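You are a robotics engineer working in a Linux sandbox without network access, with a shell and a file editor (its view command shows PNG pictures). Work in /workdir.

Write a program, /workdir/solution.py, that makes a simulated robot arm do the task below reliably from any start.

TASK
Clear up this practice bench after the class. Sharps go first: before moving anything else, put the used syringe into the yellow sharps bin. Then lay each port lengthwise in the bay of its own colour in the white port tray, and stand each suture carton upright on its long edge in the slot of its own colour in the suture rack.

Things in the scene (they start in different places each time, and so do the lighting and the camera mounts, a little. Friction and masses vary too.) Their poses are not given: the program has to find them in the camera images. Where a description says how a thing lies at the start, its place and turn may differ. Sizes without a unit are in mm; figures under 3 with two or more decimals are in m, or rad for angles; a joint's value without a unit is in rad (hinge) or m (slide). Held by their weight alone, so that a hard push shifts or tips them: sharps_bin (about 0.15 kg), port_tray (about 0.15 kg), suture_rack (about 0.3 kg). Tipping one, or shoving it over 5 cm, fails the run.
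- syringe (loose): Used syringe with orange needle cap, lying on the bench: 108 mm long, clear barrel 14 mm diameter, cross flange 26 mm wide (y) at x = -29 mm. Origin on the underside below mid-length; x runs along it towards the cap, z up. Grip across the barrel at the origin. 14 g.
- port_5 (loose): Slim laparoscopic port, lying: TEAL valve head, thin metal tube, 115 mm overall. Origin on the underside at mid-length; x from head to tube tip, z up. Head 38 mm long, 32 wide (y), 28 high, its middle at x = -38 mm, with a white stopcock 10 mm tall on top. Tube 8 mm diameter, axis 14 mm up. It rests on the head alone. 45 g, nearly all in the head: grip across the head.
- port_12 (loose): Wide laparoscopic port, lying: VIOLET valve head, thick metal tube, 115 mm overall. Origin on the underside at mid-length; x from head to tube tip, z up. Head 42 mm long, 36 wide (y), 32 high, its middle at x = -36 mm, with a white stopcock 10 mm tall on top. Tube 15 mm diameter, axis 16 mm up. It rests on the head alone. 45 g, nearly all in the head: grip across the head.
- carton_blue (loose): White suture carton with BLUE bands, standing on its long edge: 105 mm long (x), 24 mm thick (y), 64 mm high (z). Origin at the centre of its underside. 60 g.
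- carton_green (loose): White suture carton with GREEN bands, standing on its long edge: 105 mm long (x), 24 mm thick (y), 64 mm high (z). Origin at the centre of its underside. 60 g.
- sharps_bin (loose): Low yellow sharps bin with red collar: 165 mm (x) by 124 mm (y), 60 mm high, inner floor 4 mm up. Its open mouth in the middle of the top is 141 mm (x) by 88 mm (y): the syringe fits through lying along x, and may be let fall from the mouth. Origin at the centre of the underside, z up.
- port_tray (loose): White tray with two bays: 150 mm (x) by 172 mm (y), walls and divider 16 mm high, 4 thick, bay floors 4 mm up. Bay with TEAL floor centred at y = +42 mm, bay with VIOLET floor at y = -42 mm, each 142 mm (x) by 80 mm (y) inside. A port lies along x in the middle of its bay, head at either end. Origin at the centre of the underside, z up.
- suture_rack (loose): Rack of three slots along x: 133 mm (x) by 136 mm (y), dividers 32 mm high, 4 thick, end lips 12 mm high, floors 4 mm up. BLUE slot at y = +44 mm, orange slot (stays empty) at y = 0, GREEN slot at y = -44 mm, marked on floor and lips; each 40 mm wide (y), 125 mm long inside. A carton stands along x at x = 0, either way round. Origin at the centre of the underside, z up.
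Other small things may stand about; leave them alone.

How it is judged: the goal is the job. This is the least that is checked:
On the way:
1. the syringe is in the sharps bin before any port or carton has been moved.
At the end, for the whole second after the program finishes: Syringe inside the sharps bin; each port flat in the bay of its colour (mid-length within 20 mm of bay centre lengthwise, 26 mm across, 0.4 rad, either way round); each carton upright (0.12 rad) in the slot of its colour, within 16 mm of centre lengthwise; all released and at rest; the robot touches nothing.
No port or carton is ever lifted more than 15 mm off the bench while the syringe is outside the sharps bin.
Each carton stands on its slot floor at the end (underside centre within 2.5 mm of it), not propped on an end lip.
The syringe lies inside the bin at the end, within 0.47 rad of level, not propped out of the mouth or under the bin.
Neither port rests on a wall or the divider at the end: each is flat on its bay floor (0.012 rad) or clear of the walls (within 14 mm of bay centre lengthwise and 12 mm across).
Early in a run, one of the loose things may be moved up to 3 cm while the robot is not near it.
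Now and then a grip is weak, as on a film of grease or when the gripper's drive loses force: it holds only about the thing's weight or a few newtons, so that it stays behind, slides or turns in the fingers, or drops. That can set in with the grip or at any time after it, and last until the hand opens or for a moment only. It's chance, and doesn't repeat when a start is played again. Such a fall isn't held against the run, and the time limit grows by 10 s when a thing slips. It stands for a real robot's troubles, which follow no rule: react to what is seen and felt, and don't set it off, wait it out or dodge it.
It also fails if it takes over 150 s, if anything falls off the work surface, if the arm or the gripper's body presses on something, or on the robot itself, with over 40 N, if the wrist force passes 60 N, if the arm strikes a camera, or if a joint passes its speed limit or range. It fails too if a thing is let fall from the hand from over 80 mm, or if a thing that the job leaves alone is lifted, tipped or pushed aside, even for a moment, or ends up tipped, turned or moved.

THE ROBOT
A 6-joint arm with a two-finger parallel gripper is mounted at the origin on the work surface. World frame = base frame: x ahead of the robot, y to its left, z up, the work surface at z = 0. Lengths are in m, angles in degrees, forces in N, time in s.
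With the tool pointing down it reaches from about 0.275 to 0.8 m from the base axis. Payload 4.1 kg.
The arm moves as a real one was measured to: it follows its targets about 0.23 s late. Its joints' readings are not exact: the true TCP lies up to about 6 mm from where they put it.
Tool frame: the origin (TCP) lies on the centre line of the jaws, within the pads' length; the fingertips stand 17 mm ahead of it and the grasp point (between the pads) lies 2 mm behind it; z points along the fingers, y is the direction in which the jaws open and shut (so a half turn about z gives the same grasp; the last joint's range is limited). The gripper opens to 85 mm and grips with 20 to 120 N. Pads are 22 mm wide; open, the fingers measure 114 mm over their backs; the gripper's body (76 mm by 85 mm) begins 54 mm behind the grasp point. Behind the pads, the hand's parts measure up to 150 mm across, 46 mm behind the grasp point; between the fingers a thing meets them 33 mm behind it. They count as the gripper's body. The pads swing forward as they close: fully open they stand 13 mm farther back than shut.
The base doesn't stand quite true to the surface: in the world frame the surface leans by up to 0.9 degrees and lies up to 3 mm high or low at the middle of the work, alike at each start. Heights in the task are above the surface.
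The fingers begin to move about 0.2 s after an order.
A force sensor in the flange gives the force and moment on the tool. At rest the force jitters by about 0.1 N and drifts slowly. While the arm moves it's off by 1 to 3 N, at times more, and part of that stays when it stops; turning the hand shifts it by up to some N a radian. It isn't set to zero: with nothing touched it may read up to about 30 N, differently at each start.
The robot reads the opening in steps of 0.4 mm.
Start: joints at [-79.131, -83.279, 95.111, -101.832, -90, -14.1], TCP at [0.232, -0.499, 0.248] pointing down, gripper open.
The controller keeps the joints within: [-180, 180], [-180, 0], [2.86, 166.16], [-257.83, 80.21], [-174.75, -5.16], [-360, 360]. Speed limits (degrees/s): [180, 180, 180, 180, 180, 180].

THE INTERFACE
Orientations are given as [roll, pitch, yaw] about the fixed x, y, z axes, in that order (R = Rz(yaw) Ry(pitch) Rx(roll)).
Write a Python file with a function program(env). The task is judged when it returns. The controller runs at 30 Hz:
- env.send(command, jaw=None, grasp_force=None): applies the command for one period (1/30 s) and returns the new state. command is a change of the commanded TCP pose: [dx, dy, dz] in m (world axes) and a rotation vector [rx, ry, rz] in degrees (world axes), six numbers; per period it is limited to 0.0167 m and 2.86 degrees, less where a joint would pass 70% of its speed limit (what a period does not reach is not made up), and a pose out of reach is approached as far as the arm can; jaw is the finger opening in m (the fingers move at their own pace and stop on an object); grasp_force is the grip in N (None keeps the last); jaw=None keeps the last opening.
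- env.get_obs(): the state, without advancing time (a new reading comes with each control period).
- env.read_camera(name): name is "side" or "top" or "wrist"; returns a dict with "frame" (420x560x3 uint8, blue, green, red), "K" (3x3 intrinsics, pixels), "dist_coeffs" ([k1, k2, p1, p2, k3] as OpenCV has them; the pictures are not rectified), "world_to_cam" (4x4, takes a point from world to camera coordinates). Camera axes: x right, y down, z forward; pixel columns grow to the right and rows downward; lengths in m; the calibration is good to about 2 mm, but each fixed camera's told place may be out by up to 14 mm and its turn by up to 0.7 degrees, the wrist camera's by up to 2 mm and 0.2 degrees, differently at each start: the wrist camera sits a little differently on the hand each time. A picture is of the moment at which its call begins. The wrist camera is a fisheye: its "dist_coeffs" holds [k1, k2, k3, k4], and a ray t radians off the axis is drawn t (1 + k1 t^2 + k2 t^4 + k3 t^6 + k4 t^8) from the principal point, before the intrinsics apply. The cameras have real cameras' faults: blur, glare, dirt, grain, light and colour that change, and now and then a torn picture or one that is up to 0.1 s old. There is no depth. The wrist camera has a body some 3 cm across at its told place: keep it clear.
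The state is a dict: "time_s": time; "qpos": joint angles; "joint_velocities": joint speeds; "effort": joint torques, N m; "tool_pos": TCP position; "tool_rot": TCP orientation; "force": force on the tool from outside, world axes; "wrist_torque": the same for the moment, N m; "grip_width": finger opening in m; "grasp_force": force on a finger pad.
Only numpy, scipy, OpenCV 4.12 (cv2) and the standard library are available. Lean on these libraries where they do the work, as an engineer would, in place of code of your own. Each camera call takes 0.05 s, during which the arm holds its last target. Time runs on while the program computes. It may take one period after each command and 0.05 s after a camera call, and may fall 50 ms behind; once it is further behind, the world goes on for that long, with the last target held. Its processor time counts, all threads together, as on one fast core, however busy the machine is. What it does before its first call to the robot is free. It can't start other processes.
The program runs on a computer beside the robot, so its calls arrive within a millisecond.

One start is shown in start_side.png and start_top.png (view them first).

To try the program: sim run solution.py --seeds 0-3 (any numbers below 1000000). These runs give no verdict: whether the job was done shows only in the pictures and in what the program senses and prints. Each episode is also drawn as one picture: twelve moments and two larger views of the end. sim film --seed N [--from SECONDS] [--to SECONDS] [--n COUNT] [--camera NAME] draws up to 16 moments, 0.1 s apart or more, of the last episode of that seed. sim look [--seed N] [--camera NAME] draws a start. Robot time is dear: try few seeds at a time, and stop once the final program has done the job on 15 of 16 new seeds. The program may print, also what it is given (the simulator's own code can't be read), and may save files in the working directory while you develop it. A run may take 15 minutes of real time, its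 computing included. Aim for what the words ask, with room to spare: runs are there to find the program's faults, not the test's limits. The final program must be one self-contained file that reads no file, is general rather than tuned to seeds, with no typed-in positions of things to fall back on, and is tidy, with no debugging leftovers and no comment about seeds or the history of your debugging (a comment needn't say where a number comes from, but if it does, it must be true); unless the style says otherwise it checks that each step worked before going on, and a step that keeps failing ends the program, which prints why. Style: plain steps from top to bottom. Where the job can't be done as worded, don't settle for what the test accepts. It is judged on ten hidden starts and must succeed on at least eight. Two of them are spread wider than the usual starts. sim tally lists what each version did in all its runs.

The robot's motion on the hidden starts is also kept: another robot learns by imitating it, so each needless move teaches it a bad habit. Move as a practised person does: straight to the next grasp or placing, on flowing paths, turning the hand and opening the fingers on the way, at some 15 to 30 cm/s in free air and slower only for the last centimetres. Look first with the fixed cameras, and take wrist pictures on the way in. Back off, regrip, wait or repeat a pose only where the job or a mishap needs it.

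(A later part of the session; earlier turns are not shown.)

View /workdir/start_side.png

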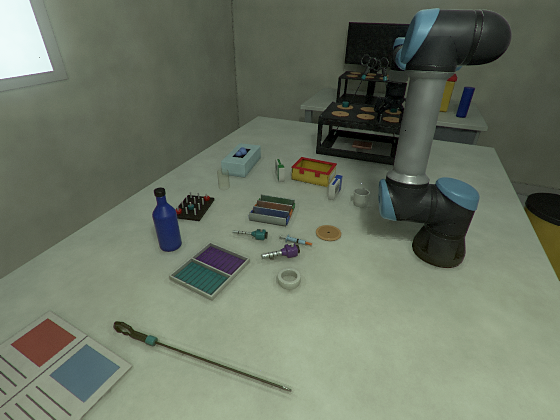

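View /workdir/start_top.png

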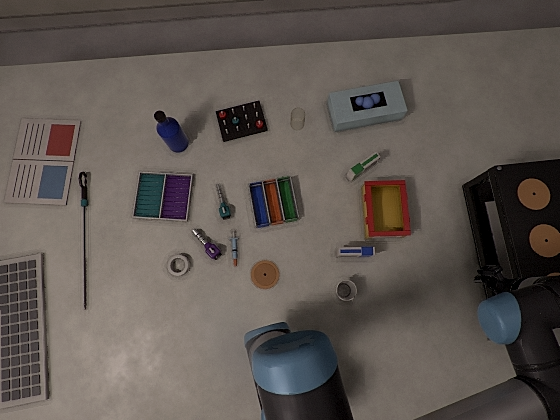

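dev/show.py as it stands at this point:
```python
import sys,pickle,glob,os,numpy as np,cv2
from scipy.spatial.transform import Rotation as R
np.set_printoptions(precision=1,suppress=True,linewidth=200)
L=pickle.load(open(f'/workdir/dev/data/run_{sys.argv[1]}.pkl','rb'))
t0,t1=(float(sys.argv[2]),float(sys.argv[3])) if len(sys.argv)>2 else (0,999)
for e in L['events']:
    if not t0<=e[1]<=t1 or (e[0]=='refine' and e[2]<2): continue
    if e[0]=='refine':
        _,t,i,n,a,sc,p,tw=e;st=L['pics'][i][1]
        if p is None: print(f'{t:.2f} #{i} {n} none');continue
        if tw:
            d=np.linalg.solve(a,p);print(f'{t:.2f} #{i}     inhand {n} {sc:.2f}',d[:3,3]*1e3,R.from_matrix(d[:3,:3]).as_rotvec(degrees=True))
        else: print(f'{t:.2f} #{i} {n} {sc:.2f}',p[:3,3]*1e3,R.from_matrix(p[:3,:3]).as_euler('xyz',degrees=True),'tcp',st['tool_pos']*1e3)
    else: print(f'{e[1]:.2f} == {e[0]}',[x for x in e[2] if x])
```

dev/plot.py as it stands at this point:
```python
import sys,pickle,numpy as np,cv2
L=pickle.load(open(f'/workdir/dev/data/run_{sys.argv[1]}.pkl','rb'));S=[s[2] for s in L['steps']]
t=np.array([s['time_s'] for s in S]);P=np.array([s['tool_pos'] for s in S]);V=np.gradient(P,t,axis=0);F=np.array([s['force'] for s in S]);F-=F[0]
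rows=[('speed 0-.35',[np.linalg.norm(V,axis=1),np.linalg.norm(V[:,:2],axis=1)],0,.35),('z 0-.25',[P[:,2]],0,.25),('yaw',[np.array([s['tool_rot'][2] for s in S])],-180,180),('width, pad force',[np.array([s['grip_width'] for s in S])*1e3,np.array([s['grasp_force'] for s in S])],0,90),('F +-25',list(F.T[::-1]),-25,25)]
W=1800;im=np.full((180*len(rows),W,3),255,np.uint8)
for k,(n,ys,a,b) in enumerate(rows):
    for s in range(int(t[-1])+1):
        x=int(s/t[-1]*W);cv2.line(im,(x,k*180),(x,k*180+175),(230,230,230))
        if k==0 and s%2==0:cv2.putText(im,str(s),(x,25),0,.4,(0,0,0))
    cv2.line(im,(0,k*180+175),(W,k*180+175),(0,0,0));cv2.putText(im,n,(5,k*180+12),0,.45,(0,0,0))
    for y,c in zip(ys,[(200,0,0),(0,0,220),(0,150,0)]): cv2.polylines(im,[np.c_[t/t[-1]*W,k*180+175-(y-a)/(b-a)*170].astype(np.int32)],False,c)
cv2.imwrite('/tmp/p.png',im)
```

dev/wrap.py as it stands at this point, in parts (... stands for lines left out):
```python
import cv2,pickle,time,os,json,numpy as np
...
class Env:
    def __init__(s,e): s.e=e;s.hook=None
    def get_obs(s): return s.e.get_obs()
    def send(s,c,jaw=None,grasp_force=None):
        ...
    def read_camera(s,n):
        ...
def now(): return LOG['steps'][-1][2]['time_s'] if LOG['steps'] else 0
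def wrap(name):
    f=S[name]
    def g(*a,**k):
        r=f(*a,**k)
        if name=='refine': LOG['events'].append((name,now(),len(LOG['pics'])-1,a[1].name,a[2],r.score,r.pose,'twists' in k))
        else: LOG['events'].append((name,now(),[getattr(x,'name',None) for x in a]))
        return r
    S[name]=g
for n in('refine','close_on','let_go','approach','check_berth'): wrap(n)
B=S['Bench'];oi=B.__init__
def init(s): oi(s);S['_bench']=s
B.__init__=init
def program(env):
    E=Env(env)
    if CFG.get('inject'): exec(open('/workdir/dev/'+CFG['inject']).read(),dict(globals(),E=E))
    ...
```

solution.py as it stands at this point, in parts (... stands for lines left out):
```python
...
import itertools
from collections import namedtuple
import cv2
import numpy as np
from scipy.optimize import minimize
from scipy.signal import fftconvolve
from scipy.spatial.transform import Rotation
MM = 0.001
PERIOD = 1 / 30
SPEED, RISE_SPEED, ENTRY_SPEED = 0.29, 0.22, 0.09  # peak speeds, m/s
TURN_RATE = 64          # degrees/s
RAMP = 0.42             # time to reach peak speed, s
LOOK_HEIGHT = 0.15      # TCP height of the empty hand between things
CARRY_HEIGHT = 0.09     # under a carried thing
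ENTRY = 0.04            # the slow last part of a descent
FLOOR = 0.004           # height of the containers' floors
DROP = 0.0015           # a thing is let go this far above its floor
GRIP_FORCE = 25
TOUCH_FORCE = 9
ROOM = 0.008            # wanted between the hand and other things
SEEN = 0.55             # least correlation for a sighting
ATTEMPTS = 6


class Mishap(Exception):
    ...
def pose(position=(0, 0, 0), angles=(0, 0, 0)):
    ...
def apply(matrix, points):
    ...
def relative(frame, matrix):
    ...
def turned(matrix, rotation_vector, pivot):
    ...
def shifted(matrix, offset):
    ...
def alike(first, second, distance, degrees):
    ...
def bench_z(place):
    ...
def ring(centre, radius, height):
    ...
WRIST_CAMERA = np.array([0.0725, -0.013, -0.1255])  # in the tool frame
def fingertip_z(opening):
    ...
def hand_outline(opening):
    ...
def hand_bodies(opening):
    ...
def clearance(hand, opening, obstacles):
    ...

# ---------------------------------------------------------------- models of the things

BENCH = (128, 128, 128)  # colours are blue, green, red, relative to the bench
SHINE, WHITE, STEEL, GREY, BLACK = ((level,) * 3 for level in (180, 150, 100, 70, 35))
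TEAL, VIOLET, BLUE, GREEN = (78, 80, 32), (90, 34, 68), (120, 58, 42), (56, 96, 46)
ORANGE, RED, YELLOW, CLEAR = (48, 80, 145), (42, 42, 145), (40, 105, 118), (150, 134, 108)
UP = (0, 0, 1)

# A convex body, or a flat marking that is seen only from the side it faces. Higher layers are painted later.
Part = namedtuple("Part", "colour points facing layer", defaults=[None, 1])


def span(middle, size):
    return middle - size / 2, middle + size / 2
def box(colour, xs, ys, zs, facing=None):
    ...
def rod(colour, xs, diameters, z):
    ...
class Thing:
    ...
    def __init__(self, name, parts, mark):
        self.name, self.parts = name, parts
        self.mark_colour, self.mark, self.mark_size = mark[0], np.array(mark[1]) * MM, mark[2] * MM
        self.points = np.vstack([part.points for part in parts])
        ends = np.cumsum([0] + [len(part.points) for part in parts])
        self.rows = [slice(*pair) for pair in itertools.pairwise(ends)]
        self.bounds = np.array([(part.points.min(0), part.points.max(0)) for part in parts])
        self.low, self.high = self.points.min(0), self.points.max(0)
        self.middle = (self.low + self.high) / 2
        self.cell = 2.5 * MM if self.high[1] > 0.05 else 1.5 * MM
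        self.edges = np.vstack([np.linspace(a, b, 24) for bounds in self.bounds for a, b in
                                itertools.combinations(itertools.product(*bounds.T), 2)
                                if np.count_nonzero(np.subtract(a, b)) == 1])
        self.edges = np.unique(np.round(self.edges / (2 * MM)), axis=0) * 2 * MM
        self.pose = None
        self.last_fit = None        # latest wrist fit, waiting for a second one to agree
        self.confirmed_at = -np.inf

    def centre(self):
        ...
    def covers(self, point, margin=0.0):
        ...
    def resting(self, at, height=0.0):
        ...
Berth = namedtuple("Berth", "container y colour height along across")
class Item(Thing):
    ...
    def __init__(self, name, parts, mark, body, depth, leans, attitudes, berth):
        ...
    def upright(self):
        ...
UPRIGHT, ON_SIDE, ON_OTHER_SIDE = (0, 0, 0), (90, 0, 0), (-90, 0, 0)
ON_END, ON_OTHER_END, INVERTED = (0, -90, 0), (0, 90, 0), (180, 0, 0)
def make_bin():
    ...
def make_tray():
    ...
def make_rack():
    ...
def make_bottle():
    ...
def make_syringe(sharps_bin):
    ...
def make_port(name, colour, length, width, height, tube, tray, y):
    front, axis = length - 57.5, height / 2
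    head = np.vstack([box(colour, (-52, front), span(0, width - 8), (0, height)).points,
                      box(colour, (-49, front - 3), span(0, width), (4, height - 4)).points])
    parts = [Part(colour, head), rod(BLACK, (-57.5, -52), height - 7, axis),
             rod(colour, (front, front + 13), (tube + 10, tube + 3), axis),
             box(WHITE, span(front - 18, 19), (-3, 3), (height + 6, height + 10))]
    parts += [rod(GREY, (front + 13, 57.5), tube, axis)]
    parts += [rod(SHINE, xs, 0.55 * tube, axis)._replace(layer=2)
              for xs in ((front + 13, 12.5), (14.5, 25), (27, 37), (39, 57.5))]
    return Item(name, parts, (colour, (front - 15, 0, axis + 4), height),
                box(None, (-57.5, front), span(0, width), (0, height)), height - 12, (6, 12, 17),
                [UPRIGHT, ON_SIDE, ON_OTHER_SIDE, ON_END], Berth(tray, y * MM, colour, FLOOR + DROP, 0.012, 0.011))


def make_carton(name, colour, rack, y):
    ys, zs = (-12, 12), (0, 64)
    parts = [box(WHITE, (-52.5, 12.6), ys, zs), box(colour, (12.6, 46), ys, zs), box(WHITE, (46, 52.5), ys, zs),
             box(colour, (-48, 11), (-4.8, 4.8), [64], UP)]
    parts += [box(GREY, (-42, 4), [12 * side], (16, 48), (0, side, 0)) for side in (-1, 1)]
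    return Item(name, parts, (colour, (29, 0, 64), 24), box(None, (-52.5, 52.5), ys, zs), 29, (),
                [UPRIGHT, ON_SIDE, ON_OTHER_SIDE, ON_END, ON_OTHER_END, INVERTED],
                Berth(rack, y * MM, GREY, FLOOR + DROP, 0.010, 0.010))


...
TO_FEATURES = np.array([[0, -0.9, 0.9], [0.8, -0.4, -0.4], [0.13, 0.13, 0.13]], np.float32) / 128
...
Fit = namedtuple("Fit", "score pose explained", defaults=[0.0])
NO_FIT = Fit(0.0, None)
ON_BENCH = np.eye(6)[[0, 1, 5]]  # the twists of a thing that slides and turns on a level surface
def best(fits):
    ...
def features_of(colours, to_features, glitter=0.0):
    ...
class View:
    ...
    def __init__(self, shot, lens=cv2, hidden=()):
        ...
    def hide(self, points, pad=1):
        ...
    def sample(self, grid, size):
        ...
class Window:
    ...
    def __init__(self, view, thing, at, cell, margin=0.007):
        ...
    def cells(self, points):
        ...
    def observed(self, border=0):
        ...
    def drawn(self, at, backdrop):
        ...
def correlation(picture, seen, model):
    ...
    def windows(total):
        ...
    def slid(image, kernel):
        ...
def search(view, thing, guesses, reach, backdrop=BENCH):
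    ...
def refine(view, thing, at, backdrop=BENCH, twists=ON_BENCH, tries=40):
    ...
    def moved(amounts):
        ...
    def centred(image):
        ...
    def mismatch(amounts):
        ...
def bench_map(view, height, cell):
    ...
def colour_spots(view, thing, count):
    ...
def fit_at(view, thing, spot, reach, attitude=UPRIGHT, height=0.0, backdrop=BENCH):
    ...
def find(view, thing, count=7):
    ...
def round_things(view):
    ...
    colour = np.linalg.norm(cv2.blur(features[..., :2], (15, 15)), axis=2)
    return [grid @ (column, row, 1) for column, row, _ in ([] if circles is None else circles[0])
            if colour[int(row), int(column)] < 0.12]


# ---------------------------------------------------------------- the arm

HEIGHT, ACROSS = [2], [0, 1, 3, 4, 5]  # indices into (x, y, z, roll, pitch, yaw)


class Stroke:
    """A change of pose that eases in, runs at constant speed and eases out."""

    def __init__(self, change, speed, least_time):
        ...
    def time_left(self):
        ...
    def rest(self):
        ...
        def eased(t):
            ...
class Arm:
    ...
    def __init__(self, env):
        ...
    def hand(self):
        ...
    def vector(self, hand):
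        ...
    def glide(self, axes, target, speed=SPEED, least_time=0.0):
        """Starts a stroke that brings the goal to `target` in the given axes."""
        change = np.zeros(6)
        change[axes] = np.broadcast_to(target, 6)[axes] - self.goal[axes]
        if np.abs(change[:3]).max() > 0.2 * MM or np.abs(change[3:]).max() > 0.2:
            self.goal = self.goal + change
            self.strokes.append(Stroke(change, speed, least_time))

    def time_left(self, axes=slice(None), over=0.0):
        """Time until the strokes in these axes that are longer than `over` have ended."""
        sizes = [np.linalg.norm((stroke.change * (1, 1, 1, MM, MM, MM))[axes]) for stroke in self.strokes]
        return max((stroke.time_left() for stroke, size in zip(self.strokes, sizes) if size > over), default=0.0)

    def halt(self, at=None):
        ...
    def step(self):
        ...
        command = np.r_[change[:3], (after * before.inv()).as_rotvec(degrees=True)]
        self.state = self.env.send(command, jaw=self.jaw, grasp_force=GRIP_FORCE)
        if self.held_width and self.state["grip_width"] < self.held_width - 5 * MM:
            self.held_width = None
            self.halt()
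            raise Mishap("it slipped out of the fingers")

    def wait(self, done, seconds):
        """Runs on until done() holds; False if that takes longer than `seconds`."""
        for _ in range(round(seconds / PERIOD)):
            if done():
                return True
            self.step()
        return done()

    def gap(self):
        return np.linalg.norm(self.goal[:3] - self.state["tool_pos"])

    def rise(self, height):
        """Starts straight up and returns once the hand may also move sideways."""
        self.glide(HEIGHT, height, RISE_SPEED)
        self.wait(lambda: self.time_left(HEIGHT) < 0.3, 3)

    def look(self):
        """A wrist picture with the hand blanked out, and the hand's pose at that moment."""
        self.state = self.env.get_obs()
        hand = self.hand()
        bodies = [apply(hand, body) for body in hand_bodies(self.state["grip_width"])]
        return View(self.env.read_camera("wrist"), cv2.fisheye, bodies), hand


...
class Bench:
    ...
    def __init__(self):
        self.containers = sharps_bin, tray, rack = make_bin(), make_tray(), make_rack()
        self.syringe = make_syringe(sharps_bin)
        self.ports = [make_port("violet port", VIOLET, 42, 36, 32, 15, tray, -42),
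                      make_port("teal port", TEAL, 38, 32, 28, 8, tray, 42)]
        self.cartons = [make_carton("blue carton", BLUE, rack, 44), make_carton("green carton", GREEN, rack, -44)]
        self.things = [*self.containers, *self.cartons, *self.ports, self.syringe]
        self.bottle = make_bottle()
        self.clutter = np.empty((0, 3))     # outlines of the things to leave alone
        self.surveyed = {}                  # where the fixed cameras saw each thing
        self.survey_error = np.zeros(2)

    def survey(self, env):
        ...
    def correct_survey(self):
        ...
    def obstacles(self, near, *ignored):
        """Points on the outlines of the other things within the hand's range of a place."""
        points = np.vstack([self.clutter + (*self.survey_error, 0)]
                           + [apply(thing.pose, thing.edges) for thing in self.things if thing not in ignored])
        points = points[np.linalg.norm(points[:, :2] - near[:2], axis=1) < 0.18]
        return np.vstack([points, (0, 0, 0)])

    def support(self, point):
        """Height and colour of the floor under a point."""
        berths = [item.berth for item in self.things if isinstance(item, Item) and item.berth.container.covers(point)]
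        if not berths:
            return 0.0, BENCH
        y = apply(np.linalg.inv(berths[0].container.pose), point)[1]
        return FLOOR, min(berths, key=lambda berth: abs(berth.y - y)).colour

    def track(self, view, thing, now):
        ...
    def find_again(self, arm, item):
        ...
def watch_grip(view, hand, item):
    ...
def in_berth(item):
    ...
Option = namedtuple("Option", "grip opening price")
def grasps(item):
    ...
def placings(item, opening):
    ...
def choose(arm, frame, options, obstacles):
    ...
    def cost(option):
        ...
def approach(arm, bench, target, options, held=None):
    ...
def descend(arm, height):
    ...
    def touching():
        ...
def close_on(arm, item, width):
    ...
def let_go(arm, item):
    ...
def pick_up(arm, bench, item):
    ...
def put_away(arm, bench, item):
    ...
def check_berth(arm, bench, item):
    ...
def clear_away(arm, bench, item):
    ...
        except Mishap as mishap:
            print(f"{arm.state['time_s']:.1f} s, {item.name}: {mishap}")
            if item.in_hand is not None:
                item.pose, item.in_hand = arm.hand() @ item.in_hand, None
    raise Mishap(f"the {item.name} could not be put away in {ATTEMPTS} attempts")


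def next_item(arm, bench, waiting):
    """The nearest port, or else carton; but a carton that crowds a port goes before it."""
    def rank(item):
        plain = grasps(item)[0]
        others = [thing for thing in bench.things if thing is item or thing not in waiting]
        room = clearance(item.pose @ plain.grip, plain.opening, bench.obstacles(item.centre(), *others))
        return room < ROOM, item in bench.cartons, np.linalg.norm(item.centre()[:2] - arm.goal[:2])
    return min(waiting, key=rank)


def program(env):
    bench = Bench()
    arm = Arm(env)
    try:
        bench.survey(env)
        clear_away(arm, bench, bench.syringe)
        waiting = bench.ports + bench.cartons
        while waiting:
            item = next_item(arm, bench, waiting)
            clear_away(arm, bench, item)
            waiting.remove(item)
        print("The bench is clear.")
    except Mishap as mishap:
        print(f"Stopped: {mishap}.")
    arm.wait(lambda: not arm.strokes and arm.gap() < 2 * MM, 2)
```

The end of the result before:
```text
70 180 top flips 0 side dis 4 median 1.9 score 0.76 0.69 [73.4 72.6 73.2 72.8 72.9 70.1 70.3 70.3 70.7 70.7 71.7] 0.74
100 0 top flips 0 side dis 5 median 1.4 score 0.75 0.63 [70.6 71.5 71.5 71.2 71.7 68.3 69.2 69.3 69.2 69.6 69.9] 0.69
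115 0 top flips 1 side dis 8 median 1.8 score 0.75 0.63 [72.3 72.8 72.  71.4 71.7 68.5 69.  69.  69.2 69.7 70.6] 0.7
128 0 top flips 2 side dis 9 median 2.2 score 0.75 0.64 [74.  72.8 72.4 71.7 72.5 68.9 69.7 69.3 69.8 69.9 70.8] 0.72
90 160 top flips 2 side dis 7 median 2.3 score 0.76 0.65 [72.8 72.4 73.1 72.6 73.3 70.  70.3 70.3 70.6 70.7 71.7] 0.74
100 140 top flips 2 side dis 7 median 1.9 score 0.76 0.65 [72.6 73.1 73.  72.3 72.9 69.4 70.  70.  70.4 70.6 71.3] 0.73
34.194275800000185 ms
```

```bash
cd /workdir; python3 - <<'E'
s=open('solution.py').read()
a=s.index("    parts += [rod(GREY, (front + 13, 57.5)");b=s.index("    return Item(name, parts, (colour, (front - 15")
s=s[:a]+'''    parts.append(rod(GREY + GLITTER, (front + 13, 57.5), tube, axis))
    parts += [rod(SHINE + GLITTER, xs, 0.55 * tube, axis)._replace(layer=2)
              for xs in ((front + 13, 12.5), (14.5, 25), (27, 37), (39, 57.5))]
'''+s[b:]
s=s.replace("UP = (0, 0, 1)\n","GLITTER = (255,)  # a fourth colour value: the part is full of edges, whether it looks dark or bright\nUP = (0, 0, 1)\n")
s=s.replace("FLOOR + DROP, 0.010, 0.010","FLOOR + DROP, 0.008, 0.010")

a=s.index("    def wait(self, done");b=s.index("    def look(self)")
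s=s[:a]+'''    def wait(self, done, seconds, meanwhile=None):
        """Runs on until done() holds; False if that takes longer than `seconds`."""
        for _ in range(round(seconds / PERIOD)):
            if done():
                return True
            if meanwhile:
                meanwhile()
            self.step()
        return done()

    def within(self, distance):
        return not self.strokes and np.linalg.norm(self.goal[:3] - self.state["tool_pos"]) < distance

    def settle(self):
        """Waits for the arm to arrive, making up what the controller left out near a joint's speed limit."""
        for _ in range(3):
            self.wait(lambda: not self.strokes, 10)
            if self.wait(lambda: alike(self.hand(), pose(self.goal[:3], self.goal[3:]), 1.5 * MM, 0.7), 1):
                return
            goal = self.goal
            self.sent = self.vector(self.hand())
            self.halt()
            self.glide(ALL, goal, ENTRY_SPEED)
        self.halt()
        raise Mishap("the arm does not reach that pose")

    def rise(self, height):
        """Starts straight up and returns once the hand may also move sideways."""
        self.glide(HEIGHT, height, RISE_SPEED)
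        self.wait(lambda: self.time_left(HEIGHT) < 0.33, 3)

'''+s[b:]
s=s.replace("HEIGHT, ACROSS = [2], [0, 1, 3, 4, 5]  # indices into (x, y, z, roll, pitch, yaw)","# Indices into (x, y, z, roll, pitch, yaw).\nHEIGHT, ACROSS, TILT, ALL = [2], [0, 1, 3, 4, 5], [3, 4], [0, 1, 2, 3, 4, 5]").replace("axes=slice(None)","axes=ALL")

a=s.index("    def support(self, point)")
s=s[:a]+'''    def container_under(self, point, margin=0.0):
        return next((container for container in self.containers if container.covers(point, margin)), None)

    def backdrop(self, point):
        """The colour of the floor under a point."""
        container = self.container_under(point)
        if container is None:
            return BENCH
        y = apply(np.linalg.inv(container.pose), point)[1]
        berths = [item.berth for item in self.items if item.berth.container is container]
        return min(berths, key=lambda berth: abs(berth.y - y)).colour

    def free_spot(self, item):
        """A place on the bench near the item with room round it, well within the arm's reach."""
        start = item.centre()[:2]

        def cost(spot):
            room = np.linalg.norm(self.obstacles(spot, item)[:, :2] - spot, axis=1).min()
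            taken = self.container_under(np.r_[spot, 0]) is not None
            return taken + 5 * max(0.1 - room, 0) + np.linalg.norm(spot - start)
        spots = [radius * np.array([np.cos(turn), np.sin(turn)])
                 for radius in np.arange(0.43, 0.62, 0.045) for turn in np.arange(-0.8, 0.81, 0.08)]
        return min(spots, key=cost)

    def track(self, view, thing, now, any_turn=False):
        """Fits the thing near its believed pose. Two fits in a row that agree confirm it."""
        backdrop = self.backdrop(thing.centre()) if thing in self.items else BENCH
        fresh = now - thing.seen_at < 0.6
        rough = search(view, thing, [thing.last_fit if fresh else thing.pose], 0.02 if fresh else 0.06, backdrop)
        if not fresh and rough.score > 0.25:
            yaws = range(0, 360, 18) if any_turn else (-20, -10, 0, 10, 20)
            mark = apply(rough.pose, thing.mark)
            rough = search(view, thing, [turned(rough.pose, (0, 0, yaw), mark) for yaw in yaws], 0.012, backdrop)
        fit = refine(view, thing, rough.pose, backdrop) if rough.score > 0.35 else NO_FIT
        if fit.score > SEEN:
            if fresh and alike(fit.pose, thing.last_fit, 4 * MM, 4):
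                thing.pose, thing.confirmed_at = fit.pose, now
            elif now - thing.confirmed_at > 1:
                thing.pose = fit.pose
            thing.last_fit, thing.seen_at = fit.pose, now

    def sightings(self, view, item, error, near):
        """Fits of a lost item in every attitude: near a place, if given, and wherever its colour shows."""
        fits = []
        if near is not None:
            container = self.container_under(near, 0.05)
            heights = [0.0] if container is None else [FLOOR, container.high[2]]
            fits += [fit_at(view, item, near, 0.08, attitude, height, self.backdrop(near))
                     for attitude in item.attitudes for height in heights]
        for thing in self.things:
            if thing is not item:
                view.hide(apply(shifted(thing.pose, -error), thing.points))
        if best(fits).score < 0.7:
            fits += [fit_at(view, item, spot, 0.04, attitude)
                     for spot in colour_spots(view, item, 2) for attitude in item.attitudes]
        return [fit for fit in fits if fit.score > SEEN]

    def find_again(self, arm, item):
        """Looks for a lost item, first from the hand and then with the fixed cameras."""
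        for camera in ("wrist", "top", "side"):
            if camera == "wrist":
                error = np.zeros(2)
                fits = self.sightings(arm.look()[0], item, error, item.centre())
            else:
                error = self.survey_error
                fits = self.sightings(View(arm.env.read_camera(camera)), item, error, None)
            if fits:
                fit = max(fits, key=lambda fit: fit.explained * fit.score * (1.1 if fit.pose[2, 2] > 0.7 else 1))
                item.pose = shifted(fit.pose, error)
                if self.container_under(item.centre()) is None:
                    item.pose = item.resting(item.pose)
                self.surveyed.pop(item, None)
                return camera
        raise Mishap("it is not to be seen")


def watch_grip(view, hand, item):
    item.pose = hand @ item.in_hand


def in_berth(item):
    berth = item.berth
    local = relative(berth.container.pose, item.pose)
    x, y = apply(local, item.middle)[:2]
    lengthwise = abs(local[0, 0]) > np.cos(0.25) or item.name == "syringe"
    return (item.upright() and lengthwise and abs(x) < berth.along and abs(y - berth.y) < berth.across
            and local[2, 3] < FLOOR + 0.01)


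# ---------------------------------------------------------------- choosing where the hand goes

# The hand's pose in the frame of the place it is bound for, its opening, and the price of this choice.
Option = namedtuple("Option", "grip opening price")


def grasps(item):
    """Ways to take an upright item from above: plainly, or narrow and leaning where there is little room."""
    middle, top, width = item.body.mean(0), item.body[:, 2].max(), np.ptp(item.body[:, 1])
    options = []
    for flip, lean, spare in itertools.product((0, 180), (0, *item.leans, *np.negative(item.leans)), (0.018, 0.010)):
        opening = width + spare
        tips = max(top - item.depth, 1.2 * MM + (opening / 2 + 0.008) * np.sin(np.radians(abs(lean))))
        grip = (pose((*middle[:2], (tips + top) / 2), (180 + lean, 0, flip))
                @ pose((0, 0, (top - tips) / 2 - fingertip_z(width))))
        options.append(Option(grip, opening, abs(lean) / 6 + (0.7 if spare < 0.012 else 0)))
    return options


def corner_grasps(item, up, next_up):
    """Ways to take a fallen item at a slant, by the corner between two of its axes, so as to turn it a quarter."""
    across, down = np.cross(up, next_up), -(up + next_up) / np.sqrt(2)
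    place = across * (across @ item.middle)
    for axis in (up, next_up):
        extent = item.body @ axis
        place = place + axis * max(extent.max() - 0.012, extent.min() + 0.024)
    options = []
    for jaws in (across, -across):
        grip = pose(place)
        grip[:3, :3] = np.c_[np.cross(jaws, down), jaws, down]
        options.append(Option(grip, min(np.ptp(item.points @ across) + 0.022, 0.085), 0))
    return options


def holding(item, places, opening):
    """The hand poses that bring the held item to each of the places."""
    return [Option(place @ np.linalg.inv(item.in_hand), opening, 0) for place in places]


def choose(arm, frame, options, obstacles):
    """The option that leaves the hand room and turns it least."""
    def cost(option):
        hand = frame @ option.grip
        yaw = arm.vector(hand)[5]
        crowding = max(ROOM - clearance(hand, option.opening, obstacles), 0)
        stretch = max(abs(np.linalg.norm(apply(hand, (0, 0, -0.25))[:2]) - 0.53) - 0.24, 0)
        return (option.price + crowding / (2 * MM) + stretch / 0.02
                + abs(yaw - arm.goal[5]) / 60 + max(abs(yaw) - 180, 0) / 20)
    options = [option for option in options if (frame @ option.grip)[2, 2] < -np.cos(np.radians(MOST_TILT))]
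    if not options:
        raise Mishap("the hand would have to tilt too far")
    return min(options, key=cost)


# ---------------------------------------------------------------- moves

class Approach:
    """One flowing move across to a thing and down on it, steered by wrist pictures."""

    def __init__(self, arm, bench, target, options, held=None):
        self.arm, self.bench, self.target, self.options, self.held = arm, bench, target, options, held
        self.started, self.periods = arm.state["time_s"], 0
        self.standoff, self.committed = ENTRY, False
        self.view = self.option = None
        self.pick_option()

    def pick_option(self):
        obstacles = self.bench.obstacles(self.target.centre(), self.held or self.target)
        self.option = choose(self.arm, self.target.pose, self.options(), obstacles)
        if not self.held:
            self.arm.jaw = self.option.opening

    def goal(self):
        """A carried thing is lowered straight down; the empty hand comes in along its fingers."""
        hand = self.target.pose @ self.option.grip
        return self.arm.vector(shifted(hand, self.standoff * (np.array(UP) if self.held else -hand[:3, 2])))

    def steer(self):
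        """Near the target: a picture of it every fourth period, and its neighbours in between."""
        arm, bench, now = self.arm, self.bench, self.arm.state["time_s"]
        hand = self.target.pose @ self.option.grip
        offset = arm.state["tool_pos"] - hand[:3, 3]
        if np.linalg.norm(offset[:2]) > 0.14 or offset[2] < ENTRY + 0.01:
            return
        phase, self.periods = self.periods % 4, self.periods + 1
        if phase == 0:
            self.view, hand_then = arm.look()
            if self.held:
                watch_grip(self.view, hand_then, self.held)
                self.view.hide(apply(self.held.pose, self.held.points), 8)
            bench.track(self.view, self.target, now, any_turn=not self.held)
            bench.correct_survey()
            if not self.committed:
                self.pick_option()
            arm.glide(ACROSS, self.goal(), least_time=arm.time_left(ACROSS))
        elif phase == 1 and not self.held and not self.committed:
            for thing in bench.things:
                if (thing is not self.target and thing.seen_at < self.started
                        and clearance(hand, self.option.opening, apply(thing.pose, thing.edges)) < 0.05):
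                    bench.track(self.view, thing, now)

    def run(self):
        """True if the hand got all the way down without meeting anything."""
        arm = self.arm
        arm.glide(ACROSS, self.goal())
        if arm.goal[2] > LOOK_HEIGHT + 0.05:
            arm.glide(HEIGHT, max(LOOK_HEIGHT, self.goal()[2]), least_time=arm.time_left())
        if not arm.wait(lambda: self.target.confirmed_at > self.started and arm.time_left(ACROSS, 3 * MM) < 0.45,
                        arm.time_left() + 2.5, self.steer):
            raise Mishap(f"the wrist camera does not find the {self.target.name}")
        self.committed = True
        arm.glide(HEIGHT, self.goal(), RISE_SPEED)
        arm.wait(lambda: arm.time_left(HEIGHT) < 0.36, 2, self.steer)
        arm.wait(lambda: arm.time_left(ACROSS, 3 * MM) < 0.2, 2)
        self.standoff = 0.0
        return enter(arm, self.goal(), self.steer)


def enter(arm, goal, meanwhile=None):
    """The last centimetres. Stops and returns False if the hand or what it holds meets something."""
    arm.glide(ALL, goal, ENTRY_SPEED)
    unloaded = arm.state["force"]

    def touching():
        return np.linalg.norm(arm.state["force"] - unloaded) > TOUCH_FORCE

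    if arm.wait(lambda: touching() or arm.within(3 * MM), 3, meanwhile) and not touching():
        return True
    arm.halt(arm.vector(shifted(arm.hand(), (0, 0, 0.5 * MM))))
    return False


def go_down_to(arm, hand):
    """Moves over a pose and down to it without looking; for the slanted poses in which the camera is no help."""
    goal = arm.vector(hand)
    arm.glide(ACROSS, goal)
    arm.settle()
    arm.glide(HEIGHT, goal[2] + ENTRY, RISE_SPEED)
    arm.wait(lambda: arm.time_left() < 0.36, 2)
    return enter(arm, goal)


def close_on(arm, item):
    """Closes the fingers and checks that they hold something of the right width."""
    across = relative(item.pose, arm.hand())[:3, 1]
    axis = np.argmax(np.abs(across))
    extent = (item.body if axis == 1 else item.points)[:, axis]
    width = np.ptp(extent)
    arm.jaw = 0.0
    arm.wait(lambda: arm.state["grasp_force"] > GRIP_FORCE / 2 or arm.state["grip_width"] < width - 5 * MM, 0.7)
    arm.wait(lambda: arm.state["grip_width"] < width + 2 * MM, 0.3)
    if abs(arm.state["grip_width"] - width) > 4.5 * MM:
        raise Mishap(f"the fingers closed to {arm.state['grip_width'] / MM:.0f} mm instead of {width / MM:.0f}")
    arm.held_width = arm.state["grip_width"]
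    # The pads have squared and centred it.
    in_hand = relative(arm.hand(), item.pose)
    centre = item.body.mean(0)
    centre[axis] = extent.min() + width / 2
    centre = apply(in_hand, centre)
    squaring = Rotation.align_vectors([(0, np.sign(across[axis]), 0)], [in_hand[:3, axis]])[0]
    item.in_hand = shifted(turned(in_hand, squaring.as_rotvec(degrees=True), centre), (0, -centre[1]))


def open_fingers(arm):
    """Opens the fingers just enough to leave what is between them."""
    width, arm.held_width = arm.state["grip_width"], None
    arm.jaw = min(width + RELEASE, 0.085)
    if not arm.wait(lambda: arm.state["grip_width"] > min(width + 2 * MM, 0.083), 1.0):
        raise Mishap("the fingers do not open")


def let_go(arm, item, height):
    """Leaves the held item on a surface at the given height and starts upwards."""
    open_fingers(arm)
    item.pose, item.in_hand = item.resting(arm.hand() @ item.in_hand, height), None
    arm.rise(max(LOOK_HEIGHT, arm.goal[2] + 0.06))


def pick_up(arm, bench, item):
    options = grasps(item)
    if not Approach(arm, bench, item, lambda: options).run():
        raise Mishap("the hand met something on the way down")
    bench.surveyed.pop(item, None)
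    close_on(arm, item)
    arm.rise(arm.goal[2] + CARRY_HEIGHT)


def put_away(arm, bench, item):
    berth = item.berth
    places = [pose((0, berth.y, berth.height), (0, 0, flip)) for flip in (0, 180)]
    opening = arm.held_width + RELEASE
    Approach(arm, bench, berth.container, lambda: holding(item, places, opening), held=item).run()
    let_go(arm, item, FLOOR)


def check_berth(arm, item):
    """Looks at the item while the hand rises from it."""
    berth, released = item.berth, item.pose
    guesses = [turned(released, (0, 0, yaw), item.centre()) for yaw in (-12, 0, 12)]
    for _ in range(5):
        view = arm.look()[0]
        fit = refine(view, item, search(view, item, guesses, berth.across + 0.01, berth.colour).pose, berth.colour)
        if fit.score > SEEN:
            item.pose = fit.pose
            if in_berth(item):
                return
        arm.wait(lambda: False, 0.1)
    raise Mishap("it is not seen in its place")


def set_down(arm, bench, item, attitude):
    """Puts the held item on a free part of the bench, in the given attitude at whichever turn suits the hand."""
    spot = bench.free_spot(item)
    places = [turned(attitude, (0, 0, yaw), np.zeros(3)) for yaw in range(0, 360, 30)]
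    places = [item.resting(shifted(place, spot - apply(place, item.middle)[:2]), 3 * MM) for place in places]
    options = holding(item, places, arm.held_width + RELEASE)
    go_down_to(arm, choose(arm, np.eye(4), options, bench.obstacles(spot, item)).grip)
    let_go(arm, item, 0.0)


def turn_up(arm, bench, item):
    """Turns a fallen item a quarter: from its side or back onto its end, and from its end upright."""
    axis = np.argmax(np.abs(item.pose[2, :3]))
    up = np.eye(3)[axis] * np.sign(item.pose[2, axis])
    next_up, attitude = (np.array(UP), UPRIGHT) if axis == 0 else (np.array((1, 0, 0)), ON_END)
    option = choose(arm, item.pose, corner_grasps(item, up, next_up), bench.obstacles(item.centre(), item))
    arm.jaw = option.opening
    if not go_down_to(arm, item.pose @ option.grip):
        raise Mishap("the hand met something on the way down")
    close_on(arm, item)
    arm.rise(TURNING_HEIGHT)
    set_down(arm, bench, item, pose(angles=attitude))


def look_over(arm, bench, item):
    """Brings the empty hand, level, to where it can see the item, and finds the item's pose afresh."""
    for _ in range(2):
        arm.rise(TURNING_HEIGHT)
        arm.jaw = 0.07
        level = pose(angles=(180, 0, arm.goal[5]))
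        arm.glide(TILT, arm.vector(level))
        viewpoint = item.centre()[:2] - 0.03 * level[:2, 0]
        if np.linalg.norm(viewpoint - arm.goal[:2]) > 0.06:
            arm.glide([0, 1], np.r_[viewpoint, np.zeros(4)])
        arm.wait(lambda: arm.within(3 * MM), 5)
        if bench.find_again(arm, item) == "wrist":
            return
    raise Mishap("the wrist camera does not find it")


def recover(arm, bench, item):
    """After a mishap: frees the hand, finds the item, and stands it up if it has fallen over."""
    if arm.held_width:
        set_down(arm, bench, item, np.eye(4))
    elif arm.jaw == 0 and arm.state["grasp_force"] > 0:
        open_fingers(arm)
    look_over(arm, bench, item)
    for _ in range(2):
        if not item.upright():
            turn_up(arm, bench, item)
            look_over(arm, bench, item)
    if not item.upright():
        raise Mishap("it is still not upright")


def clear_away(arm, bench, item):
    """Puts one item in its place, trying again after a mishap."""
    for attempt in range(ATTEMPTS):
        try:
            if attempt:
                recover(arm, bench, item)
                if in_berth(item):
                    return
            pick_up(arm, bench, item)
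            put_away(arm, bench, item)
            check_berth(arm, item)
            return
        except Mishap as mishap:
            print(f"{arm.state['time_s']:.1f} s, {item.name}: {mishap}.")
            if item.in_hand is not None and not arm.held_width:
                item.pose, item.in_hand = arm.hand() @ item.in_hand, None
    raise Mishap(f"the {item.name} could not be put away in {ATTEMPTS} attempts")


'''+s[s.index("def next_item"):]
s=s.replace("not arm.strokes and arm.gap() < 2 * MM","arm.within(5 * MM)")
s=s.replace("        self.things = [*self.containers, *self.cartons, *self.ports, self.syringe]\n","        self.items = [*self.cartons, *self.ports, self.syringe]\n        self.things = [*self.containers, *self.items]\n")
s=s.replace("self.confirmed_at = -np.inf","self.seen_at = self.confirmed_at = -np.inf")
s=s.replace("GRIP_FORCE = 25\n","RELEASE = 0.013         # how far the fingers open to let go\nTURNING_HEIGHT = 0.19   # TCP height for looking for a lost thing and for turning it\nMOST_TILT = 52\nGRIP_FORCE = 25\n")
open('solution.py','w').write(s)
s=open('dev/wrap.py').read()
s=s.replace("'approach','check_berth')","'enter','check_berth','look_over','turn_up')")
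open('dev/wrap.py','w').write(s)
E
echo '{"tag":"b"}' > dev/cfg.json; sim run dev/wrap.py --seeds 1; python3 dev/show.py b_930; python3 dev/plot.py b_930
```

View /tmp/p.png

```text
seed 1: ran (52.18 s, 1.24 s of it while the program computed)
  peaks (forces smoothed over 0.04 s; joint_speed as a share of its limit): {'wrist_N': 9.13, 'joint_speed': 0.4}
  printed:
    13.8 s, violet port: it slipped out of the fingers.
    33.8 s, green carton: it slipped out of the fingers.
    The bench is clear.
    log b_930 t 50.9
seed 1 drawn, picture: /workdir/pics/film_31_1.png
1 run
2.81 #2 syringe 0.66 [465.7  87.    5.8] [  0.   0. -12.] tcp [406.3 -28.1 172.1]
2.99 #3 syringe 0.71 [465.9  87.    5.8] [  0.   0. -11.] tcp [422.3  16.8 165. ]
3.17 #4 syringe 0.71 [466.7  89.2   5.8] [  0.    0.  -13.8] tcp [437.2  52.5 158.9]
3.36 #5 syringe 0.77 [465.5  87.    5.8] [  0.    0.  -10.7] tcp [451.9  75.3 153. ]
3.54 #6 syringe 0.75 [465.7  86.9   5.8] [  0.    0.  -10.3] tcp [462.   84.9 142.3]
3.73 #7 syringe 0.78 [466.2  86.9   5.8] [  0.    0.  -10.6] tcp [465.5  87.4 122.6]
3.91 #8 syringe 0.78 [465.9  87.    5.8] [  0.    0.  -10.5] tcp [466.   87.2  97.7]
4.09 #9 syringe 0.75 [465.7  86.7   5.8] [  0.    0.  -10.4] tcp [466.2  87.   76.5]
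4.81 == enter []
5.17 == close_on ['syringe']
6.84 #10 sharps bin 0.77 [502.2 420.    7.6] [0. 0. 8.] tcp [481.9 297.6 115.8]
7.03 #11 sharps bin 0.82 [502.7 419.6   7.6] [0.  0.  9.5] tcp [484.8 345.4 115.7]
7.31 #12 sharps bin 0.82 [501.7 425.8   7.6] [0.  0.  6.9] tcp [492.5 398.9 114.9]
8.22 == enter []
8.96 == let_go ['syringe']
8.96 #13 syringe 0.84 [503.2 414.3  11.4] [-0.   0.   9.2] tcp [502.8 419.6  85.9]
8.96 == check_berth ['syringe']
10.84 #14 violet port 0.55 [446.4 -93.7   6.1] [ 0.  0. 69.] tcp [445.6  17.8 150.2]
11.03 #15 violet port 0.71 [ 446.7 -101.7    6.1] [ 0.   0.  72.8] tcp [438.4 -29.3 150.1]
11.21 #16 violet port 0.75 [ 445.8 -103.5    6.1] [ 0.   0.  72.8] tcp [432.3 -68.7 150. ]
11.39 #17 violet port 0.75 [ 445.4 -104.3    6.1] [ 0.   0.  72.6] tcp [ 430.1 -101.9  150. ]
11.57 #18 violet port 0.76 [ 445.1 -104.1    6.1] [ 0.   0.  72.6] tcp [ 433. -126.  149.]
11.76 #19 violet port 0.76 [ 444.7 -104.7    6.1] [ 0.  0. 73.] tcp [ 434.4 -135.8  140.8]
11.94 #20 violet port 0.76 [ 444.8 -104.3    6.1] [ 0.  0. 73.] tcp [ 434.6 -138.5  122.1]
12.12 #21 violet port 0.74 [ 444.8 -104.5    6.1] [ 0.   0.  72.8] tcp [ 434.5 -139.3   99. ]
12.94 == enter []
13.31 == close_on ['violet port']
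14.88 #22 violet port 0.77 [ 442.5 -104.5    6.4] [ 0.   0.  73.2] tcp [ 434.3 -139.4  187.3]
14.88 #22 violet port 0.72 [427.3 -99.5  24.4] [90.   0.  73.4] tcp [ 434.3 -139.4  187.3]
14.88 #22 violet port 0.73 [ 457.9 -108.9   24.4] [-90.    0.   73.7] tcp [ 434.3 -139.4  187.3]
14.88 #22 violet port 0.67 [ 419.1 -124.8   63.5] [158.6 -90.    0. ] tcp [ 434.3 -139.4  187.3]
14.88 == look_over ['violet port']
14.88 #23 violet port 0.77 [ 442.5 -104.2    6. ] [ 0.  0. 74.] tcp [ 434.2 -139.2  189.8]
15.27 #23 port tray 0.62 [ 482.6 -311.7    7.3] [ 0.   0.  -1.7] tcp [ 434.2 -139.2  189.8]
15.37 #24 violet port 0.78 [ 442.5 -104.9    6. ] [ 0.  0. 74.] tcp [ 434.1 -139.3  190. ]
15.55 #25 violet port 0.78 [ 442.8 -104.5    6. ] [ 0.   0.  73.4] tcp [ 433.4 -139.3  190. ]
15.73 #26 violet port 0.77 [ 442.7 -104.5    6. ] [ 0.   0.  73.6] tcp [ 432.7 -139.6  189. ]
15.92 #27 violet port 0.77 [ 442.4 -104.5    6. ] [ 0.  0. 74.] tcp [ 432.6 -139.8  181.4]
16.10 #28 violet port 0.77 [ 442.6 -104.7    6. ] [ 0.   0.  73.8] tcp [ 432.7 -139.8  162.6]
16.28 #29 violet port 0.76 [ 442.2 -104.     6. ] [ 0.   0.  74.2] tcp [ 432.9 -139.9  136.2]
16.47 #30 violet port 0.74 [ 442.5 -104.2    6. ] [ 0.   0.  73.8] tcp [ 432.9 -140.   108.6]
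16.65 #31 violet port 0.73 [ 442.3 -104.3    6. ] [ 0.   0.  73.8] tcp [ 432.6 -139.7   86. ]
17.37 == enter []
17.73 == close_on ['violet port']
19.10 #32 port tray 0.92 [ 482.3 -313.2    7.3] [ 0.   0.  -1.3] tcp [ 437.5 -217.5  123.6]
19.28 #33 port tray 0.94 [ 480.5 -316.1    7.3] [ 0.   0.  -3.3] tcp [ 439.1 -247.1  123.7]
19.47 #34 port tray 0.92 [ 482.3 -311.     7.3] [ 0.   0.  -1.7] tcp [ 440.5 -272.9  123.8]
19.65 #35 port tray 0.92 [ 482.3 -311.2    7.3] [ 0.   0.  -1.9] tcp [ 441.5 -297.8  123.8]
19.83 #36 port tray 0.93 [ 482.7 -311.     7.3] [ 0.   0.  -1.8] tcp [ 442.2 -322.2  122.5]
20.02 #37 port tray 0.90 [ 483.  -310.4    7.3] [ 0.   0.  -1.7] tcp [ 443.1 -340.7  113.4]
20.20 #38 port tray 0.89 [ 482.6 -310.7    7.3] [ 0.   0.  -1.7] tcp [ 444.2 -349.    96.7]
20.95 == enter []
21.78 == let_go ['violet port']
21.78 #39 violet port 0.66 [ 480.1 -351.1   11.6] [ 0.   0.  -3.2] tcp [ 445.1 -351.9   80.7]
21.78 == check_berth ['violet port']
22.63 #40 teal port 0.84 [ 627.4 -282.     9.4] [   0.    0. -125.] tcp [ 528.  -310.7  150. ]
22.72 #40 port tray 0.85 [ 480.7 -310.5    7.3] [ 0.   0.  -1.8] tcp [ 528.  -310.7  150. ]
22.82 #41 teal port 0.83 [ 627.  -283.4    9.4] [   0.     0.  -124.3] tcp [ 564.5 -291.9  150.2]
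23.00 #42 teal port 0.81 [ 626.8 -284.     9.4] [   0.     0.  -124.7] tcp [ 596.6 -275.9  150.2]
23.18 #43 teal port 0.81 [ 625.7 -285.2    9.4] [   0.     0.  -125.1] tcp [ 623.9 -262.7  149.1]
23.37 #44 teal port 0.77 [ 627.1 -285.3    9.4] [   0.     0.  -124.6] tcp [ 640.7 -255.3  140.9]
23.55 #45 teal port 0.77 [ 626.9 -285.6    9.4] [   0.     0.  -123.6] tcp [ 646.6 -253.7  122.2]
23.73 #46 teal port 0.76 [ 626.9 -285.6    9.4] [   0.     0.  -123.6] tcp [ 648.2 -253.8   99.6]
24.52 == enter []
24.88 == close_on ['teal port']
26.87 #54 port tray none
27.05 #55 port tray 0.73 [ 483.7 -309.7    7.3] [ 0.   0.  -1.9] tcp [ 530.5 -268.6  127.5]
27.23 #56 port tray 0.80 [ 484.2 -309.4    7.3] [ 0.   0.  -1.9] tcp [ 523.4 -269.4  127.6]
27.42 #57 port tray 0.80 [ 483.6 -309.1    7.3] [ 0.   0.  -1.9] tcp [ 522.4 -269.3  127.5]
27.60 #58 port tray 0.80 [ 484.3 -309.5    7.3] [ 0.   0.  -2.1] tcp [ 523.4 -269.   126.1]
27.78 #59 port tray 0.76 [ 484.  -309.2    7.3] [ 0.   0.  -2.2] tcp [ 523.7 -268.8  117.2]
27.97 #60 port tray 0.72 [ 484.6 -308.8    7.3] [ 0.   0.  -2.1] tcp [ 524.  -268.8  100.4]
28.75 == enter []
29.58 == let_go ['teal port']
29.58 #61 teal port 0.78 [ 483.6 -264.9   11.2] [ -0.   -0.  178.6] tcp [ 524.9 -268.6   81.1]
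29.58 == check_berth ['teal port']
31.10 #62 green carton 0.82 [655.4 151.    7.8] [  0.    0.  -97.9] tcp [616.3  16.  150.2]
31.18 #62 blue carton 0.71 [560.7 229.8   7.3] [  0.    0.  -11.9] tcp [616.3  16.  150.2]
31.28 #63 green carton 0.85 [655.5 150.9   7.8] [  0.    0.  -97.4] tcp [630.5  61.7 150.2]
31.47 #64 green carton 0.85 [655.7 150.    7.8] [  0.   0. -98.] tcp [642.1 100.3 150.1]
31.65 #65 green carton 0.86 [655.7 149.4   7.8] [  0.   0. -98.] tcp [650.4 129.7 148.8]
31.83 #66 green carton 0.85 [655.9 151.1   7.8] [  0.    0.  -98.3] tcp [654.3 144.6 140. ]
32.02 #67 green carton 0.86 [655.6 149.3   7.8] [  0.   0. -98.] tcp [655.5 148.6 122.5]
32.80 == enter []
33.17 == close_on ['green carton']
34.60 #68 green carton 0.86 [653.  149.5   8.1] [  0.    0.  -98.1] tcp [655.8 148.2 187.1]
34.60 #68 green carton 0.56 [669.6  75.3  20.2] [ 90.   0. 160.] tcp [655.8 148.2 187.1]
34.60 #68 green carton 0.60 [691.8 135.   20.1] [-90.    0.  159.6] tcp [655.8 148.2 187.1]
34.60 #68 green carton 0.66 [645.5  57.5  61.6] [-92.7 -90.    0. ] tcp [655.8 148.2 187.1]
34.60 #68 green carton 0.60 [646.8  55.2  60.6] [-85.4  90.    0. ] tcp [655.8 148.2 187.1]
34.60 #68 green carton 0.76 [645.6  91.5  72.1] [180.    0.   83.3] tcp [655.8 148.2 187.1]
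34.60 == look_over ['green carton']
34.60 #69 green carton 0.86 [652.7 149.5   8.5] [  0.    0.  -97.9] tcp [655.7 148.2 190. ]
35.17 #69 blue carton 0.89 [564.6 226.5   7.3] [  0.   0. -16.] tcp [655.7 148.2 190. ]
35.27 #70 green carton 0.85 [652.8 149.5   8.5] [  0.    0.  -97.8] tcp [655.6 148.3 190. ]
35.46 #71 green carton 0.86 [652.8 149.5   8.5] [  0.    0.  -97.9] tcp [654.4 148.7 190. ]
35.64 #72 green carton 0.86 [652.9 149.7   8.5] [  0.    0.  -97.4] tcp [653.2 149.3 190. ]
35.83 #73 green carton 0.86 [652.9 149.7   8.5] [  0.    0.  -97.7] tcp [652.8 149.4 189. ]
36.01 #74 green carton 0.86 [652.9 150.    8.5] [  0.    0.  -97.9] tcp [652.9 149.5 181.4]
36.19 #75 green carton 0.85 [652.8 149.4   8.5] [  0.    0.  -97.9] tcp [653.2 149.7 162.6]
36.38 #76 green carton 0.86 [652.6 150.    8.5] [  0.    0.  -97.3] tcp [653.2 149.8 137.1]
36.56 #77 green carton 0.85 [652.6 149.6   8.5] [  0.    0.  -97.4] tcp [653.1 149.7 114.7]
37.31 == enter []
37.67 == close_on ['green carton']
39.31 #78 suture rack 0.78 [ 684.1 -101.8    9. ] [ 0.   0.  -0.1] tcp [665.1  -8.8 150.2]
39.49 #79 suture rack 0.80 [ 686.6 -100.9    9. ] [ 0.   0.  -0.1] tcp [667.8 -46.2 150.1]
39.67 #80 suture rack 0.76 [ 691.  -100.8    9. ] [ 0.   0.  -0.3] tcp [671.2 -78.6 150.2]
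39.86 #81 suture rack 0.78 [ 692.5 -105.     9. ] [0.  0.  4.5] tcp [ 676.1 -108.6  148.9]
40.04 #82 suture rack 0.86 [ 688.6 -101.3    9. ] [0.  0.  0.9] tcp [ 681.2 -130.8  139.9]
40.23 #83 suture rack 0.86 [ 688.  -100.7    9. ] [0.  0.  1.3] tcp [ 685.  -141.3  123.2]
40.91 == enter []
41.61 == let_go ['green carton']
41.61 #84 green carton 0.74 [ 686.3 -143.2   13.5] [   0.     0.1 -179. ] tcp [ 689.1 -144.9   90.4]
41.61 == check_berth ['green carton']
42.99 #85 blue carton 0.71 [565.7 205.6   7.3] [ 0.   0.  59.4] tcp [607.5 102.5 150.1]
43.17 #86 blue carton 0.81 [564.5 223.3   7.3] [ 0.   0.  -7.7] tcp [592.1 147.7 150.1]
43.36 #87 blue carton 0.81 [566.  229.3   7.3] [  0.    0.  -15.5] tcp [579.4 184.6 150. ]
43.54 #88 blue carton 0.89 [566.2 229.7   7.3] [  0.    0.  -16.4] tcp [570.3 209.9 150. ]
43.73 #89 blue carton 0.91 [566.5 229.8   7.3] [  0.    0.  -15.9] tcp [566.2 220.8 150. ]
43.91 #90 blue carton 0.92 [566.5 229.5   7.3] [  0.    0.  -15.8] tcp [565.2 223.9 150. ]
44.09 #91 blue carton 0.92 [566.7 229.7   7.3] [  0.    0.  -16.1] tcp [565.1 225.1 150. ]
44.27 #92 blue carton 0.92 [566.5 229.6   7.3] [  0.   0. -16.] tcp [565.3 225.9 150. ]
44.46 #93 blue carton 0.92 [566.6 229.8   7.3] [  0.    0.  -16.3] tcp [565.5 226.5 150. ]
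44.64 #94 blue carton 0.92 [566.7 229.7   7.3] [  0.   0. -16.] tcp [565.7 227.2 150. ]
44.83 #95 blue carton 0.92 [566.7 229.7   7.3] [  0.    0.  -16.2] tcp [566.  227.8 149.8]
45.01 #96 blue carton 0.92 [566.6 229.7   7.3] [  0.    0.  -15.7] tcp [566.3 228.6 145.7]
45.19 #97 blue carton 0.91 [566.7 229.9   7.3] [  0.    0.  -16.2] tcp [566.7 229.3 131.9]
45.38 #98 blue carton 0.90 [566.6 229.8   7.3] [  0.    0.  -16.1] tcp [566.8 229.6 112.7]
46.09 == enter []
46.46 == close_on ['blue carton']
47.99 #99 suture rack 0.71 [ 681.8 -103.2    9. ] [0.  0.  0.9] tcp [634.9  70.7 148.9]
48.17 #100 suture rack 0.73 [ 681.  -101.3    9. ] [0.  0.  1.4] tcp [653.1  26.5 148.9]
48.36 #101 suture rack 0.71 [ 683.6 -101.8    9. ] [0.  0.  1.3] tcp [667.5 -10.8 148.9]
48.54 #102 suture rack 0.65 [ 690.6 -100.4    9. ] [0.  0.  0.9] tcp [676.6 -38.7 147.6]
48.73 #103 suture rack 0.54 [690.9 -99.2   9. ] [0.  0.  0.6] tcp [680.6 -52.5 138.5]
48.91 #104 suture rack 0.50 [692.9 -99.5   9. ] [0.  0.  1.2] tcp [682.2 -56.6 121.9]
49.66 == enter []
50.39 == let_go ['blue carton']
50.39 #105 blue carton 0.77 [682.5 -56.   13.1] [0.  0.  1.5] tcp [682.8 -57.8  89.1]
50.39 == check_berth ['blue carton']
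<sys>:0: UserWarning: Gimbal lock detected. Setting third angle to zero since it is not possible to uniquely determine all angles.
```

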